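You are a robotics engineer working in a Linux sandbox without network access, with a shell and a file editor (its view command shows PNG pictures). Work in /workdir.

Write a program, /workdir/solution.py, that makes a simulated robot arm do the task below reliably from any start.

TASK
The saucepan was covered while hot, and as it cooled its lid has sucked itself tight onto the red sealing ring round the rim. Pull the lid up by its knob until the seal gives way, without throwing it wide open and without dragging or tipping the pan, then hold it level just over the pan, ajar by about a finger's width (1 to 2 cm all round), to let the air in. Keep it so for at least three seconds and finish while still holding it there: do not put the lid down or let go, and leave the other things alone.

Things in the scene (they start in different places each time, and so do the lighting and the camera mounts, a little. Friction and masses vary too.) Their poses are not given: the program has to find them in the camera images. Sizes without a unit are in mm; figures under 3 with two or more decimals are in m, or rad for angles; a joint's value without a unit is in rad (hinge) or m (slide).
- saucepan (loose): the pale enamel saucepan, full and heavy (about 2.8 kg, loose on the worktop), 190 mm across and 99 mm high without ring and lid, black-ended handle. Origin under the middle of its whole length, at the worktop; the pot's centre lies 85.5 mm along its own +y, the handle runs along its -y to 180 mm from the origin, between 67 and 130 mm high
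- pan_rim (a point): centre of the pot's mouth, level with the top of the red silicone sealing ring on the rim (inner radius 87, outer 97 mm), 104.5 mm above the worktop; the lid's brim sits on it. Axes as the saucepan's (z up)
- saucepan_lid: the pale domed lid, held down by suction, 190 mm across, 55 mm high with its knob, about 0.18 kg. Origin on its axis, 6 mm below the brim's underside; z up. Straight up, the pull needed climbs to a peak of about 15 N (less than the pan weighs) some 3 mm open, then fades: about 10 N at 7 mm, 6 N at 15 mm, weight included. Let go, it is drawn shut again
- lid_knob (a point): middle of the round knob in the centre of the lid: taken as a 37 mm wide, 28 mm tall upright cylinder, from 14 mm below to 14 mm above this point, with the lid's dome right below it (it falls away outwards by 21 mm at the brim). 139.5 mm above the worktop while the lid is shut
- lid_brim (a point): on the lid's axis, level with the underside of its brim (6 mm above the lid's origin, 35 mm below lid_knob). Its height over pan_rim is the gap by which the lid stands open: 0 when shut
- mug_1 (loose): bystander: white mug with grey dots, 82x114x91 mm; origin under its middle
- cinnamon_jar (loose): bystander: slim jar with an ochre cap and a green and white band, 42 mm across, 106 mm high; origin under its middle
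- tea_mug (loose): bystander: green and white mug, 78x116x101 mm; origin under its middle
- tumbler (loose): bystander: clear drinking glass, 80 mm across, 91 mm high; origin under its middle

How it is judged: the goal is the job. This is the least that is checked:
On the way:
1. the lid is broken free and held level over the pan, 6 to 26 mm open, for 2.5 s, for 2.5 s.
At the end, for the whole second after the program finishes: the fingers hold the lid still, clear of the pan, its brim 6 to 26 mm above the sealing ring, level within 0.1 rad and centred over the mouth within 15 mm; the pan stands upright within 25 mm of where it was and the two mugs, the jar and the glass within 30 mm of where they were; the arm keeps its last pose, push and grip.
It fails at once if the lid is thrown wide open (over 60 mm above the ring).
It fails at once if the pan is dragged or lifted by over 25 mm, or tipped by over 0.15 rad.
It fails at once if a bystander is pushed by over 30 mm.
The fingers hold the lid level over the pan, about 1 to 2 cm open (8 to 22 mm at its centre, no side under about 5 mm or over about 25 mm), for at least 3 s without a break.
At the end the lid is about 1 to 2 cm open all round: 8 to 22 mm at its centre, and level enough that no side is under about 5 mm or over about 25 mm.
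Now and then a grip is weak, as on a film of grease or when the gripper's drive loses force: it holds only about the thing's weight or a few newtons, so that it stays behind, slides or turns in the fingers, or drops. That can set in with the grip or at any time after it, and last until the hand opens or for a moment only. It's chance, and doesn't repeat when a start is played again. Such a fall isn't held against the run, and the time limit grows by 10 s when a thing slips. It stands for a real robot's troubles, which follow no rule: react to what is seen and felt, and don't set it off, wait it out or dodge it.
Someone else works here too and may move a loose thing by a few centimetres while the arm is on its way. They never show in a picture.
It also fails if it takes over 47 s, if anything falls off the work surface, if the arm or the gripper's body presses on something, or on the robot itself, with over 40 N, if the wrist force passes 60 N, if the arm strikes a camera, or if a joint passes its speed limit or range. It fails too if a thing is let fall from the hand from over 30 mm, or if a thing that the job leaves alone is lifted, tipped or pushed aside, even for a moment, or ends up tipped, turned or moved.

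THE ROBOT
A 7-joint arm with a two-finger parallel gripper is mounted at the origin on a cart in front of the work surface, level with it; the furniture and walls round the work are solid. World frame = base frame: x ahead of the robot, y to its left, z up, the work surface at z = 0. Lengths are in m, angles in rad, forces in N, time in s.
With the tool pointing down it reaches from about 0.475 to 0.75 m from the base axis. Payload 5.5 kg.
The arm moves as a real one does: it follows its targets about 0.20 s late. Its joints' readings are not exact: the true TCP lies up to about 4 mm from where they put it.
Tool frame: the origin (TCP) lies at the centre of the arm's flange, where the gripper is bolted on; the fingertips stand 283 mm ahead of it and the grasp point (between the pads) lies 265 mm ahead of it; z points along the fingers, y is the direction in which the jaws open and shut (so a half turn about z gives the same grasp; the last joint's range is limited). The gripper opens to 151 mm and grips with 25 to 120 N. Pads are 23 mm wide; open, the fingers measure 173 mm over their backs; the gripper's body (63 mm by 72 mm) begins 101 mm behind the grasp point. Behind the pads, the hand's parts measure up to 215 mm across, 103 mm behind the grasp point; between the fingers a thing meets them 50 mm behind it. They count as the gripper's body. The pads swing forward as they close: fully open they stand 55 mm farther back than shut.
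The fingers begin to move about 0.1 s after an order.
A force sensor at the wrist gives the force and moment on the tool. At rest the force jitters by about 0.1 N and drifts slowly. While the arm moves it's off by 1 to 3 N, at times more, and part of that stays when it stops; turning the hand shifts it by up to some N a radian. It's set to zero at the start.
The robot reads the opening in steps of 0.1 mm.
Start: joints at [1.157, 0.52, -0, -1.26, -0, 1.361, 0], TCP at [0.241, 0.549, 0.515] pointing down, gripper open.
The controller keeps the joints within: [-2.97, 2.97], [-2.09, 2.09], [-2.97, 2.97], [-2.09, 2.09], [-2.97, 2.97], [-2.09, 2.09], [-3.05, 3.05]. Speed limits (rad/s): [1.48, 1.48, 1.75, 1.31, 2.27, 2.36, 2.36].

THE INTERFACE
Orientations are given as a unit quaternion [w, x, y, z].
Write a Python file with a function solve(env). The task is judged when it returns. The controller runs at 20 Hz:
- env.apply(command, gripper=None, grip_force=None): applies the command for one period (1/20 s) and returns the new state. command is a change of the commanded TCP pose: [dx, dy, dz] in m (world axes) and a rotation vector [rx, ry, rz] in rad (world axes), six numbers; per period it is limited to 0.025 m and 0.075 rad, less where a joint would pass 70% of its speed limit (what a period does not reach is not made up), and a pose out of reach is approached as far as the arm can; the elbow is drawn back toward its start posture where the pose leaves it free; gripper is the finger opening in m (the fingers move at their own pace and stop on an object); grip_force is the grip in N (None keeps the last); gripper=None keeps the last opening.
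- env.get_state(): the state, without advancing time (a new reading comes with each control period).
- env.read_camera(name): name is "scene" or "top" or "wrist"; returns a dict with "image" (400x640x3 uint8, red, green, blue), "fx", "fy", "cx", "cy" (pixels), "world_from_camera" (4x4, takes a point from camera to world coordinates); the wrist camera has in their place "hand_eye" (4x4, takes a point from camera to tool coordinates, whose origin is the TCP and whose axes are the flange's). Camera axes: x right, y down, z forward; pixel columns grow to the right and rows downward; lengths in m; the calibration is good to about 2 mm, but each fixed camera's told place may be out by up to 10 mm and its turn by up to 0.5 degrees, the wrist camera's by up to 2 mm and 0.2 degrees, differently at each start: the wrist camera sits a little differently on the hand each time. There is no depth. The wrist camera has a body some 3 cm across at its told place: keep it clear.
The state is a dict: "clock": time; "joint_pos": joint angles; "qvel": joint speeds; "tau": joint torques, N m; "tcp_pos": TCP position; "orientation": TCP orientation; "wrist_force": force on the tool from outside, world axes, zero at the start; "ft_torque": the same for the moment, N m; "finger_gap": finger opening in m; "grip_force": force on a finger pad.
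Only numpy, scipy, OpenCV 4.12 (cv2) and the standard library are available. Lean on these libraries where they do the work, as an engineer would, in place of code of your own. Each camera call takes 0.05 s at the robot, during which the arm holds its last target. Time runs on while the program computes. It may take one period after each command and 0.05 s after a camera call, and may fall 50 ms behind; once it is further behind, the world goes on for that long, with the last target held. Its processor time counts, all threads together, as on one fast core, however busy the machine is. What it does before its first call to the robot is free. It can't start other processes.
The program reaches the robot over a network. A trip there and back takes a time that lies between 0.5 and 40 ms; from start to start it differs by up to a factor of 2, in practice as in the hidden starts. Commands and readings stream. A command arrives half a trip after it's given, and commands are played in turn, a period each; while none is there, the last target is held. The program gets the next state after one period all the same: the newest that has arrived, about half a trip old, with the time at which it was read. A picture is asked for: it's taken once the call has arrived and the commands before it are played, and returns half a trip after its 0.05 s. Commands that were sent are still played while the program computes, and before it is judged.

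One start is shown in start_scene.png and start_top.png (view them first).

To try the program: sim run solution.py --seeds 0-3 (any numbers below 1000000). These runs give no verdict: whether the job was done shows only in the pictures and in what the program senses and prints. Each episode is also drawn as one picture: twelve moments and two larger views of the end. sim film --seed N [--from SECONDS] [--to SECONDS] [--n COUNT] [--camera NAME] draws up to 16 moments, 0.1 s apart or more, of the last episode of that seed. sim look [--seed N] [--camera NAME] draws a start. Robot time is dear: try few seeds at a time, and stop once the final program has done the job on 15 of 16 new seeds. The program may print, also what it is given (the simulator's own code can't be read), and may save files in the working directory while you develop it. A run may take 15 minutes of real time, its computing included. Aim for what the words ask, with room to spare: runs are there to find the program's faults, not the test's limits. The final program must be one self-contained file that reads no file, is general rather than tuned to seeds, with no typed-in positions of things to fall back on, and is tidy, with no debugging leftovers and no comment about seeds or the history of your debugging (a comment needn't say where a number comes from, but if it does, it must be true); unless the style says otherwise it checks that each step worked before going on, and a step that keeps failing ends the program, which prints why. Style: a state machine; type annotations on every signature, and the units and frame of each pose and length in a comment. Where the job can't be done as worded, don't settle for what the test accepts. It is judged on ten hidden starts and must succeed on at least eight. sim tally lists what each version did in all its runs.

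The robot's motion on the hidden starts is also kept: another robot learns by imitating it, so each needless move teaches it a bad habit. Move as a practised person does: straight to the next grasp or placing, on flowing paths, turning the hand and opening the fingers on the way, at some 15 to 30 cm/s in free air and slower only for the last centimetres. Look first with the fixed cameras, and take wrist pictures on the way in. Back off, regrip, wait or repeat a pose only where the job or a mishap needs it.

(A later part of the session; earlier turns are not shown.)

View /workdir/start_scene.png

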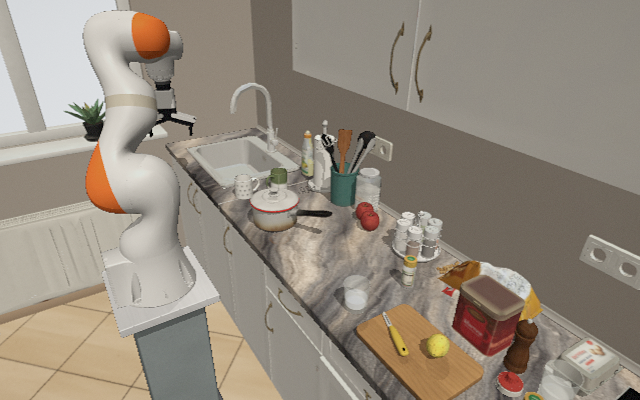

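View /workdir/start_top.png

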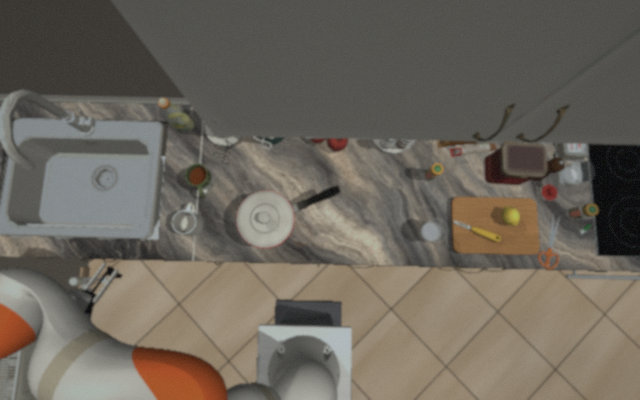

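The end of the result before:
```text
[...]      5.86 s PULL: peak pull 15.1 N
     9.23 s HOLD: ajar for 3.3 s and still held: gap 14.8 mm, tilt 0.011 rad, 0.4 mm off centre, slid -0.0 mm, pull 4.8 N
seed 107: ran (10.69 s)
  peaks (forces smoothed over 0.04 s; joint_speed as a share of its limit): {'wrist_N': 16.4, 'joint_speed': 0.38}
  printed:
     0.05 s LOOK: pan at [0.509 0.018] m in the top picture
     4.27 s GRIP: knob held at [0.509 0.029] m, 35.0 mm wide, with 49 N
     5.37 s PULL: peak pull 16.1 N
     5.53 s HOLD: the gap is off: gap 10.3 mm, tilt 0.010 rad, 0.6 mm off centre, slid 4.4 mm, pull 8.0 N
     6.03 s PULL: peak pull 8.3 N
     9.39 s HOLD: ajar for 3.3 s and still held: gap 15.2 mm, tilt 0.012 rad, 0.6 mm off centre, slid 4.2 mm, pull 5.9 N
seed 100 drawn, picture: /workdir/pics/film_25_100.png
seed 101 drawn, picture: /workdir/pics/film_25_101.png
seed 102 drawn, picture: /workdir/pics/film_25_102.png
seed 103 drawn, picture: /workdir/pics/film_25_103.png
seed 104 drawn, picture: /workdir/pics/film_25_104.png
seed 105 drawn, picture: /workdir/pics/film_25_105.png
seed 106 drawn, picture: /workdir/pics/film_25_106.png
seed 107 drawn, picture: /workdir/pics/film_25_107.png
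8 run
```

```bash
cd /workdir; sim run solution.py --seeds 108-115; sim tally
```

```text
seed 108: ran (9.94 s)
  peaks (forces smoothed over 0.04 s; joint_speed as a share of its limit): {'wrist_N': 15.97, 'joint_speed': 0.33}
  printed:
     0.05 s LOOK: pan at [0.535 0.07 ] m in the top picture
     4.17 s GRIP: knob held at [0.532 0.079] m, 34.8 mm wide, with 49 N
     5.27 s PULL: peak pull 15.8 N
     8.64 s HOLD: ajar for 3.3 s and still held: gap 14.6 mm, tilt 0.011 rad, 0.5 mm off centre, slid 0.2 mm, pull 5.8 N
seed 109: ran (11.83 s)
  peaks (forces smoothed over 0.04 s; joint_speed as a share of its limit): {'wrist_N': 16.42, 'joint_speed': 0.31}
  printed:
     0.05 s LOOK: pan at [0.523 0.122] m in the top picture
     3.97 s GRIP: knob held at [0.528 0.137] m, 34.8 mm wide, with 49 N
     4.57 s PULL: peak pull 1.8 N
     4.72 s HOLD: the lid slipped: gap 0.6 mm, tilt 0.009 rad, 2.0 mm off centre, slid 10.0 mm, pull 0.5 N
     5.98 s GRIP: knob held at [0.528 0.135] m, 34.7 mm wide, with 49 N
     7.08 s PULL: peak pull 15.1 N
    10.53 s HOLD: ajar for 3.4 s and still held: gap 14.1 mm, tilt 0.008 rad, 0.4 mm off centre, slid 0.7 mm, pull 4.6 N
seed 110: ran (10.87 s)
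  peaks (forces smoothed over 0.04 s; joint_speed as a share of its limit): {'wrist_N': 16.4, 'joint_speed': 0.37}
  printed:
     0.05 s LOOK: pan at [0.511 0.04 ] m in the top picture
     4.27 s GRIP: knob held at [0.527 0.043] m, 34.7 mm wide, with 48 N
     5.37 s PULL: peak pull 15.6 N
     5.53 s HOLD: the gap is off: gap 8.2 mm, tilt 0.006 rad, 0.6 mm off centre, slid 6.4 mm, pull 8.7 N
     6.18 s PULL: peak pull 8.9 N
     9.57 s HOLD: ajar for 3.3 s and still held: gap 15.2 mm, tilt 0.006 rad, 0.6 mm off centre, slid 6.4 mm, pull 5.2 N
seed 111: ran (10.32 s)
  peaks (forces smoothed over 0.04 s; joint_speed as a share of its limit): {'wrist_N': 17.15, 'joint_speed': 0.41}
  printed:
     0.05 s LOOK: pan at [ 0.501 -0.07 ] m in the top picture
     4.57 s GRIP: knob held at [ 0.5   -0.059] m, 34.8 mm wide, with 48 N
     5.67 s PULL: peak pull 15.6 N
     9.03 s HOLD: ajar for 3.3 s and still held: gap 14.9 mm, tilt 0.013 rad, 0.7 mm off centre, slid -0.1 mm, pull 5.4 N
seed 112: ran (11.77 s)
  peaks (forces smoothed over 0.04 s; joint_speed as a share of its limit): {'wrist_N': 15.86, 'joint_speed': 0.28}
  printed:
     0.05 s LOOK: pan at [0.535 0.15 ] m in the top picture
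     3.97 s GRIP: knob held at [0.532 0.139] m, 34.8 mm wide, with 49 N
     4.57 s PULL: peak pull 3.4 N
     4.73 s HOLD: the lid slipped: gap 0.6 mm, tilt 0.009 rad, 1.1 mm off centre, slid 10.1 mm, pull 1.7 N
     5.99 s GRIP: knob held at [0.533 0.138] m, 34.7 mm wide, with 49 N
     7.09 s PULL: peak pull 15.0 N
    10.47 s HOLD: ajar for 3.3 s and still held: gap 14.2 mm, tilt 0.004 rad, 0.5 mm off centre, slid 0.6 mm, pull 4.7 N
seed 113: ran (10.4 s)
  peaks (forces smoothed over 0.04 s; joint_speed as a share of its limit): {'wrist_N': 17.49, 'joint_speed': 0.4}
  printed:
     0.05 s LOOK: pan at [ 0.511 -0.062] m in the top picture
     4.57 s GRIP: knob held at [ 0.503 -0.064] m, 34.8 mm wide, with 48 N
     5.67 s PULL: peak pull 15.2 N
     9.10 s HOLD: ajar for 3.4 s and still held: gap 14.7 mm, tilt 0.015 rad, 1.1 mm off centre, slid 0.1 mm, pull 5.1 N
seed 114: ran (10.39 s, 0.05 s of it while the program computed)
  peaks (forces smoothed over 0.04 s; joint_speed as a share of its limit): {'wrist_N': 16.16, 'joint_speed': 0.42}
  printed:
     0.05 s LOOK: pan at [ 0.501 -0.08 ] m in the top picture
     4.62 s GRIP: knob held at [ 0.512 -0.067] m, 34.8 mm wide, with 49 N
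     5.72 s PULL: peak pull 15.0 N
     9.09 s HOLD: ajar for 3.3 s and still held: gap 15.0 mm, tilt 0.016 rad, 0.5 mm off centre, slid -0.2 mm, pull 5.2 N
seed 115: ran (9.98 s)
  peaks (forces smoothed over 0.04 s; joint_speed as a share of its limit): {'wrist_N': 16.68, 'joint_speed': 0.36}
  printed:
     0.06 s LOOK: pan at [0.501 0.06 ] m in the top picture
     4.20 s GRIP: knob held at [0.507 0.064] m, 35.0 mm wide, with 48 N
     5.30 s PULL: peak pull 14.8 N
     8.68 s HOLD: ajar for 3.3 s and still held: gap 14.9 mm, tilt 0.014 rad, 0.7 mm off centre, slid -0.1 mm, pull 5.0 N
seed 108 drawn, picture: /workdir/pics/film_33_108.png
seed 109 drawn, picture: /workdir/pics/film_33_109.png
seed 110 drawn, picture: /workdir/pics/film_33_110.png
seed 111 drawn, picture: /workdir/pics/film_33_111.png
seed 112 drawn, picture: /workdir/pics/film_33_112.png
seed 113 drawn, picture: /workdir/pics/film_33_113.png
seed 114 drawn, picture: /workdir/pics/film_33_114.png
seed 115 drawn, picture: /workdir/pics/film_33_115.png
8 run
version 1, probe.py: 4 runs, on seeds 0-3; peak wrist force 0 N, highest fall 0 mm, largest shift of a thing to be left alone 0 mm
version 2, probe2.py: 1 runs, on seeds 0; peak wrist force 19 N, highest fall 0 mm, largest shift of a thing to be left alone 0 mm
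version 3, dev.py: 4 runs, on seeds 1-4; peak wrist force 21 N, highest fall 0 mm, largest shift of a thing to be left alone 0 mm
version 4, dev.py: 6 runs, on seeds 3,5-9; peak wrist force 18 N, highest fall 0 mm, largest shift of a thing to be left alone 0 mm
version 5, devA.py: 1 runs, on seeds 10; peak wrist force 16 N, highest fall 0 mm, largest shift of a thing to be left alone 0 mm
version 6, devB.py: 1 runs, on seeds 11; peak wrist force 19 N, highest fall 9 mm, largest shift of a thing to be left alone 0 mm
version 7, solution.py as it stands: 16 runs, on seeds 100-115; peak wrist force 18 N, highest fall 0 mm, largest shift of a thing to be left alone 0 mm
```

```bash
cd /workdir; python3 - <<'E'
import cv2,glob,numpy as np
W=[]
for s in range(100,116):
    im=cv2.imread(glob.glob(f'pics/film_*_{s}.png')[0])[700:1060,110:500].copy();cv2.putText(im,str(s),(5,25),0,.8,(0,255,255),2);W.append(im)
cv2.imwrite('m.png',np.vstack([np.hstack(W[i:i+4]) for i in range(0,16,4)]))
E
sim film --seed 110 --from 4.2 --to 10.8 --n 4 --camera scene; sed -n 1,85p solution.py; sed -n '/^class LidJob/,$p' solution.py; ls pics | grep part
```

View /workdir/m.png

```text
picture: /workdir/pics/part_1_110.png
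"""Pull a saucepan's lid off its seal by the knob and hold it level, a finger's width ajar.

LOOK -> APPROACH -> GRIP -> PULL -> HOLD -> DONE, with BACK_OFF and RELEASE after a mishap.

The fixed cameras find the red sealing ring. The wrist camera then fits a circle to the lid's
brim, which places the knob on the way in and measures the gap and tilt while the lid is held.

Lengths are in m, angles in rad, forces in N and times in s. Poses are in the world frame (the
robot's base, z up from the worktop) unless a comment names another.
"""

from collections import Counter
from dataclasses import dataclass
from enum import Enum, auto
from typing import Any

import cv2
import numpy as np
from scipy.ndimage import minimum_position
from scipy.optimize import least_squares
from scipy.spatial.transform import Rotation, Slerp

Array = np.ndarray
UP = np.array([0.0, 0.0, 1.0])  # unit vector, world

# The pan and its lid.
RING_RADIUS = 0.097  # m, outside of the sealing ring
RING_HEIGHT = 0.103  # m, world z of the ring's visible part
BRIM_RADIUS = 0.095  # m
BRIM_HEIGHT = 0.1055  # m, world z of the brim's edge while the lid is shut
KNOB_WIDTHS = (0.028, 0.042)  # m, finger openings that mean the knob is between the pads

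# The fit to the brim.
SEARCH_BAND = 0.014  # m, to either side of where the brim is expected
MIN_BRIM_SHARE = 0.6  # of the arcs searched, on which the brim must be found

# The robot.
PERIOD = 0.05  # s, of one command and of one picture
REACH = 0.75  # m from the base axis, tool pointing down
GRASP_HEIGHT = 0.307  # m, TCP above the brim's edge: fingertips some 5 mm over the dome
CLEAR_HEIGHT = 0.025  # m above the grasp pose, from where the fingers pass over the knob
LOOK_HEIGHT = 0.080  # m above the grasp pose, for a fresh look after a mishap
OPENING = 0.070  # m between the pads on the way in
GRIP_FORCE = 50.0  # N

# The way in.
CRUISE_SPEED = 0.28  # m/s, horizontal
SINK_SPEED = 0.12  # m/s, vertical
ACCELERATION = 0.8  # m/s^2
BRAKING = 0.35  # m/s^2, horizontal
SINK_BRAKING = 0.15  # m/s^2, vertical
FUNNEL_THROAT = 0.005  # m off the knob's axis, within which the hand may go all the way down
FUNNEL_FLARE = 0.22  # sqrt(m): height over the grasp pose per root of the distance off the throat
CHECKPOINTS = (0.17, 0.07, 0.03)  # m from the grasp pose, where wrist pictures are taken
ALIGNED = 0.003  # m, TCP from the grasp pose, within which the fingers close
BUMP_FORCE = 12.0  # N, upward on the tool

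# The pull and the hold.
PULL_SPEED = 0.018  # m/s, mean
SEAL_FORCE = (7.0, 24.0)  # N, peak pull: less is a slipping grip, more could lift the pan
SEAL_TRAVEL = 0.007  # m of rise, by which the pull has passed its peak
GAP = 0.015  # m, brim over the ring
GAP_TOLERANCE = 0.003  # m
MAX_TILT = 0.04  # rad, which is 4 mm at the brim
MAX_OFFSET = 0.008  # m, horizontal, lid from where it lay
SHUT_GAP = 0.003  # m, below which the lid counts as lying on its seat
MAX_SLIDE = 0.011  # m, knob down the pads, beyond which too little of it is left between them
MAX_CREEP = 0.001  # m, change of the gap over CREEP_TIME that still counts as held still
CREEP_TIME = 0.5  # s
HOLD_TIME = 3.3  # s
CONFIRMATIONS = 3  # pictures in a row that must show a fault before the hand reacts

MAX_SETBACKS = 5  # of one step, before the program gives up
DEADLINE = 45.0  # s


class State(Enum):
    LOOK = auto()
    APPROACH = auto()
    GRIP = auto()
    PULL = auto()
    HOLD = auto()
    BACK_OFF = auto()
    RELEASE = auto()
    DONE = auto()
class LidJob:
    """The state machine: each state's method does its step, checks it and names the next."""

    def __init__(self, env: Any) -> None:
        self.arm = Arm(env)
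        self.setbacks: Counter[State] = Counter()
        self.state = State.LOOK
        self.seat: Lid  # the lid as it lies shut, set by LOOK and refined by the wrist camera
        self.gap = 0.0  # m, the brim over its seat as last known
        self.grip_height = 0.0  # m, world z of the TCP when the fingers closed
        self.force_zero = 0.0  # N, the sensor's vertical reading with nothing held
        self.aim_error = np.zeros(3)  # m, world: where a centred lid seems to be, off the tool axis

    @property
    def grasp_pose(self) -> Array:
        """TCP position (m, world) that puts the pads on the knob of the shut lid."""
        return self.seat.centre - self.aim_error + GRASP_HEIGHT * UP

    def run(self) -> None:
        steps = {State.LOOK: self.look, State.APPROACH: self.approach, State.GRIP: self.grip,
                 State.PULL: self.pull, State.HOLD: self.hold, State.BACK_OFF: self.back_off,
                 State.RELEASE: self.release}
        while self.state is not State.DONE:
            self.state = steps[self.state]()

    def report(self, text: str) -> None:
        print(f"{self.arm.clock:5.2f} s {self.state.name}: {text}")

    def setback(self, why: str, remedy: State) -> State:
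        """Count a failure of this step and go on with the remedy, unless it keeps failing."""
        self.setbacks[self.state] += 1
        if self.setbacks[self.state] >= MAX_SETBACKS:
            raise GiveUp(f"{why} (failure {MAX_SETBACKS} of this step)")
        self.report(why)
        return remedy

    def sight_seat(self) -> View | None:
        """Update the shut lid's place from a wrist picture, which is returned if it showed it."""
        view = self.arm.view("wrist")
        lid = fit_lid(view, self.seat.centre, level=True)
        if lid is None:
            ring = find_ring(view, self.seat.centre[:2], span=0.10)
            lid = None if ring is None else fit_lid(view, np.r_[ring, BRIM_HEIGHT], level=True)
        if lid is None or abs(lid.centre[2] - BRIM_HEIGHT) > 0.010:
            return None
        self.seat = lid
        return view

    def sight_held(self) -> Lid | None:
        """The gripped lid from a wrist picture, wherever it is between held and fallen shut."""
        view = self.arm.view("wrist")
        for gap in (self.gap, 0.0):
            lid = fit_lid(view, self.seat.centre + gap * UP, level=False)
            if lid is not None:
                self.gap = lid.centre[2] - self.seat.centre[2]
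                # The pads centre the knob, so what is seen along their axis is the camera's error.
                error = (lid.centre - self.arm.tcp) @ self.arm.jaw_axis  # m
                self.aim_error = np.clip(error, -ALIGNED, ALIGNED) * self.arm.jaw_axis
                return lid
        return None

    def look(self) -> State:
        """Find the pan with the fixed cameras, anywhere in the arm's reach ahead of it."""
        for camera in ("top", "scene"):
            ring = find_ring(self.arm.view(camera), np.array([REACH / 2, 0.0]), span=0.45)
            if ring is not None and np.linalg.norm(ring) < REACH:
                self.seat = Lid(np.r_[ring, BRIM_HEIGHT], np.zeros(2))
                self.report(f"pan at {ring.round(3)} m in the {camera} picture")
                return State.APPROACH
        return self.setback("no sealing ring in sight", State.LOOK)

    def approach(self) -> State:
        """Glide to the knob, steering by wrist pictures taken on the way."""
        arm = self.arm
        next_picture = CHECKPOINTS[0]  # m from the grasp pose
        give_up_at = arm.clock + 8.0
        while arm.clock < give_up_at:
            if np.linalg.norm(self.grasp_pose - arm.target) < next_picture:
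                seen = self.sight_seat() is not None
                remaining = np.linalg.norm(self.grasp_pose - arm.target)
                next_picture = max((c for c in CHECKPOINTS if c < 0.8 * remaining), default=0.0)
                if not seen and next_picture == 0.0:
                    return self.setback("the lid is not under the hand", State.BACK_OFF)
            arm.glide(self.grasp_pose, OPENING)
            if arm.lift_force > BUMP_FORCE and arm.tcp[2] < self.grasp_pose[2] + CLEAR_HEIGHT:
                return self.setback("the fingers met something", State.BACK_OFF)
            if np.linalg.norm(self.grasp_pose - arm.tcp) < ALIGNED / 2:
                return State.GRIP
        return self.setback("the hand does not reach the knob", State.BACK_OFF)

    def grip(self) -> State:
        """Note how the shut lid looks from the grasp pose, and close on the knob."""
        arm = self.arm
        view = self.sight_seat()
        if view is None:
            return self.setback("the lid is not under the hand", State.BACK_OFF)
        if np.linalg.norm(self.grasp_pose - arm.tcp) > ALIGNED:
            return self.setback("the knob is off the middle of the fingers", State.APPROACH)
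        # The shut lid is level, so the slope it seems to have is the measurement's own bias.
        self.seat = fit_lid(view, self.seat.centre, level=False) or self.seat
        self.gap, self.grip_height, self.force_zero = 0.0, arm.target[2], arm.lift_force
        give_up_at = arm.clock + 1.0
        while arm.clock < give_up_at:
            arm.step(opening=0.0)
            width, force = arm.state["finger_gap"], arm.state["grip_force"]
            if width < KNOB_WIDTHS[0]:
                break
            if width < KNOB_WIDTHS[1] and force > 0.7 * GRIP_FORCE:
                self.report(f"knob held at {self.seat.centre[:2].round(3)} m, "
                            f"{width * 1e3:.1f} mm wide, with {force:.0f} N")
                return State.PULL
        return self.setback(f"no firm grip: {width * 1e3:.1f} mm, {force:.0f} N", State.RELEASE)

    def pull(self) -> State:
        """Draw the lid straight up to the wanted gap, feeling for the seal."""
        arm = self.arm
        start_gap, start_height = self.gap, arm.target[2]
        sealed = start_gap < SHUT_GAP
        peak = 0.0  # N
        settling = [np.zeros(3)] * 5
        for move in arm.stroke(GAP - start_gap, PULL_SPEED) + settling:
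            arm.step(move)
            self.gap = start_gap + arm.tcp[2] - start_height
            peak = max(peak, self.force_zero - arm.lift_force)
            if peak > SEAL_FORCE[1]:
                return self.setback(f"the lid does not yield to {peak:.0f} N", State.RELEASE)
            if sealed and self.gap > SEAL_TRAVEL and peak < SEAL_FORCE[0]:
                break  # the knob seems to stay behind, which HOLD's first picture will tell
        self.report(f"peak pull {peak:.1f} N")
        return State.HOLD

    def inspect(self) -> tuple[str, State]:
        """How the held lid stands in a wrist picture, and the state that this calls for."""
        lid = self.sight_held()
        if lid is None:
            return "the lid is not to be seen", State.RELEASE
        slide = self.arm.tcp[2] - self.grip_height - self.gap  # m
        tilt = np.linalg.norm(lid.slope - self.seat.slope)  # rad
        offset = np.linalg.norm(lid.centre[:2] - self.seat.centre[:2])  # m
        status = (f"gap {self.gap * 1e3:.1f} mm, tilt {tilt:.3f} rad, "
                  f"{offset * 1e3:.1f} mm off centre, slid {slide * 1e3:.1f} mm, "
                  f"pull {self.force_zero - self.arm.lift_force:.1f} N")
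        if self.gap < SHUT_GAP or slide > MAX_SLIDE or tilt > MAX_TILT or offset > MAX_OFFSET:
            return f"the lid slipped: {status}", State.RELEASE
        if abs(self.gap - GAP) > GAP_TOLERANCE:
            return f"the gap is off: {status}", State.PULL
        return status, State.HOLD

    def hold(self) -> State:
        """Keep still and watch the lid until it has stood ajar for long enough."""
        arm = self.arm
        history: list[tuple[float, float]] = []  # (time in s, gap in m)
        doubts = 0
        while True:
            status, called_for = self.inspect()
            if called_for is not State.HOLD:
                doubts += 1
                if doubts >= CONFIRMATIONS:
                    return self.setback(status, called_for)
                continue
            doubts = 0
            history.append((arm.clock, self.gap))
            held = arm.clock - history[0][0]
            recent = [gap for time, gap in history if time > arm.clock - CREEP_TIME]
            if held >= HOLD_TIME and np.ptp(recent) < MAX_CREEP:
                self.report(f"ajar for {held:.1f} s and still held: {status}")
                return State.DONE
            arm.step()

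    def release(self) -> State:
        """After a bad grip, ease the lid onto its seat if it is still up, and open the fingers."""
        arm = self.arm
        if self.gap > SHUT_GAP:
            for move in arm.stroke(-self.gap, PULL_SPEED):
                arm.step(move)
                if arm.lift_force > self.force_zero + 3.0:
                    break
        give_up_at = arm.clock + 1.5
        while arm.state["finger_gap"] < 0.8 * OPENING:
            if arm.clock > give_up_at:
                return self.setback("the fingers do not open", State.RELEASE)
            arm.step(opening=OPENING)
        return State.APPROACH

    def back_off(self) -> State:
        """Rise clear of the lid for a fresh look."""
        arm = self.arm
        for move in arm.stroke(self.grasp_pose[2] + LOOK_HEIGHT - arm.target[2], SINK_SPEED):
            arm.step(move, OPENING)
        return State.LOOK


def solve(env: Any) -> None:
    job = LidJob(env)
    try:
        job.run()
    except GiveUp as reason:
        job.report(f"giving up: {reason}")
part_0_3.png
part_1_110.png
```

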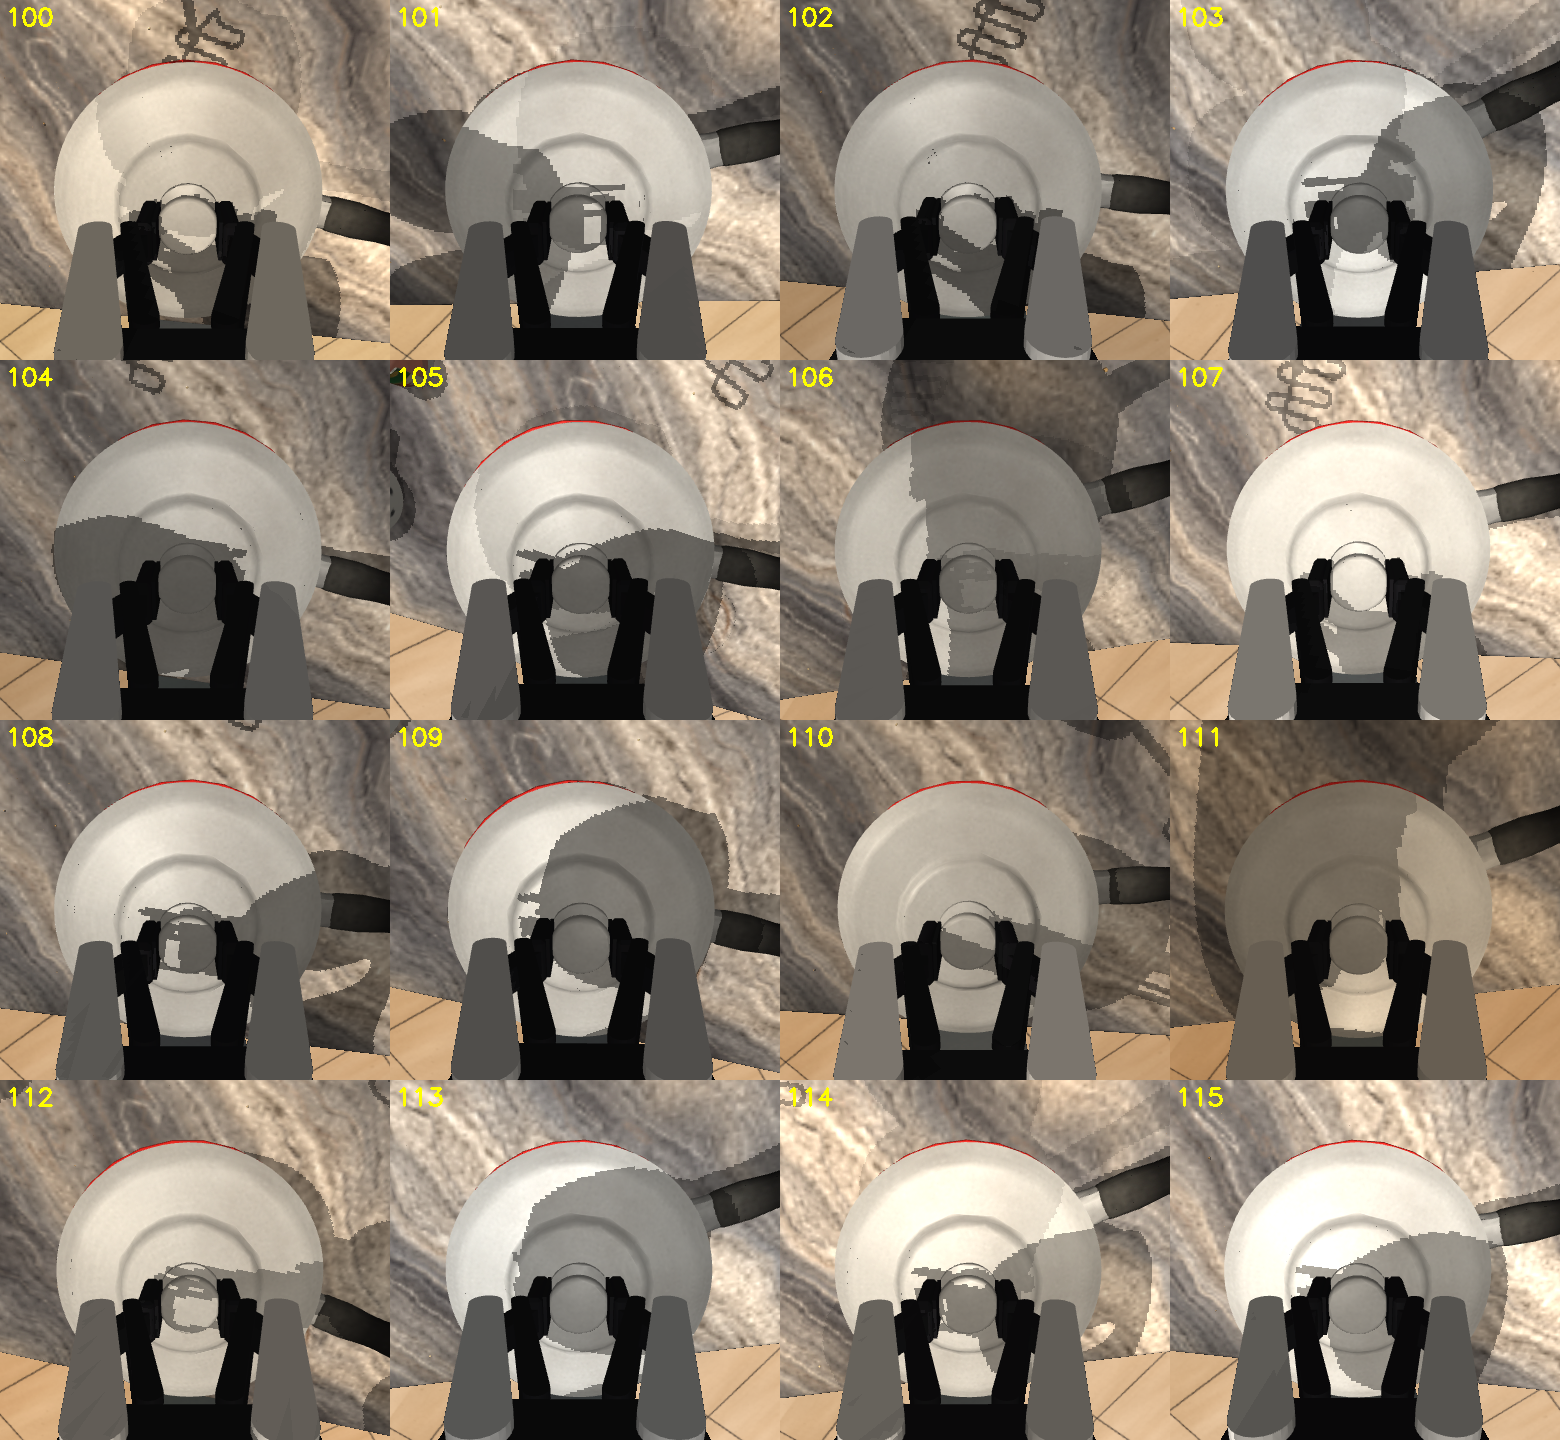

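```bash
cd /workdir; rm -rf d __pycache__ dev*.py ed.py old1.py probe*.py t[0-9].py v*.py wrap.txt inj.txt m.png m2.png; ls; sim tally | tail -1
```

```text
pics
solution.py
start_scene.png
start_top.png
version 7, solution.py as it stands: 16 runs, on seeds 100-115; peak wrist force 18 N, highest fall 0 mm, largest shift of a thing to be left alone 0 mm
```

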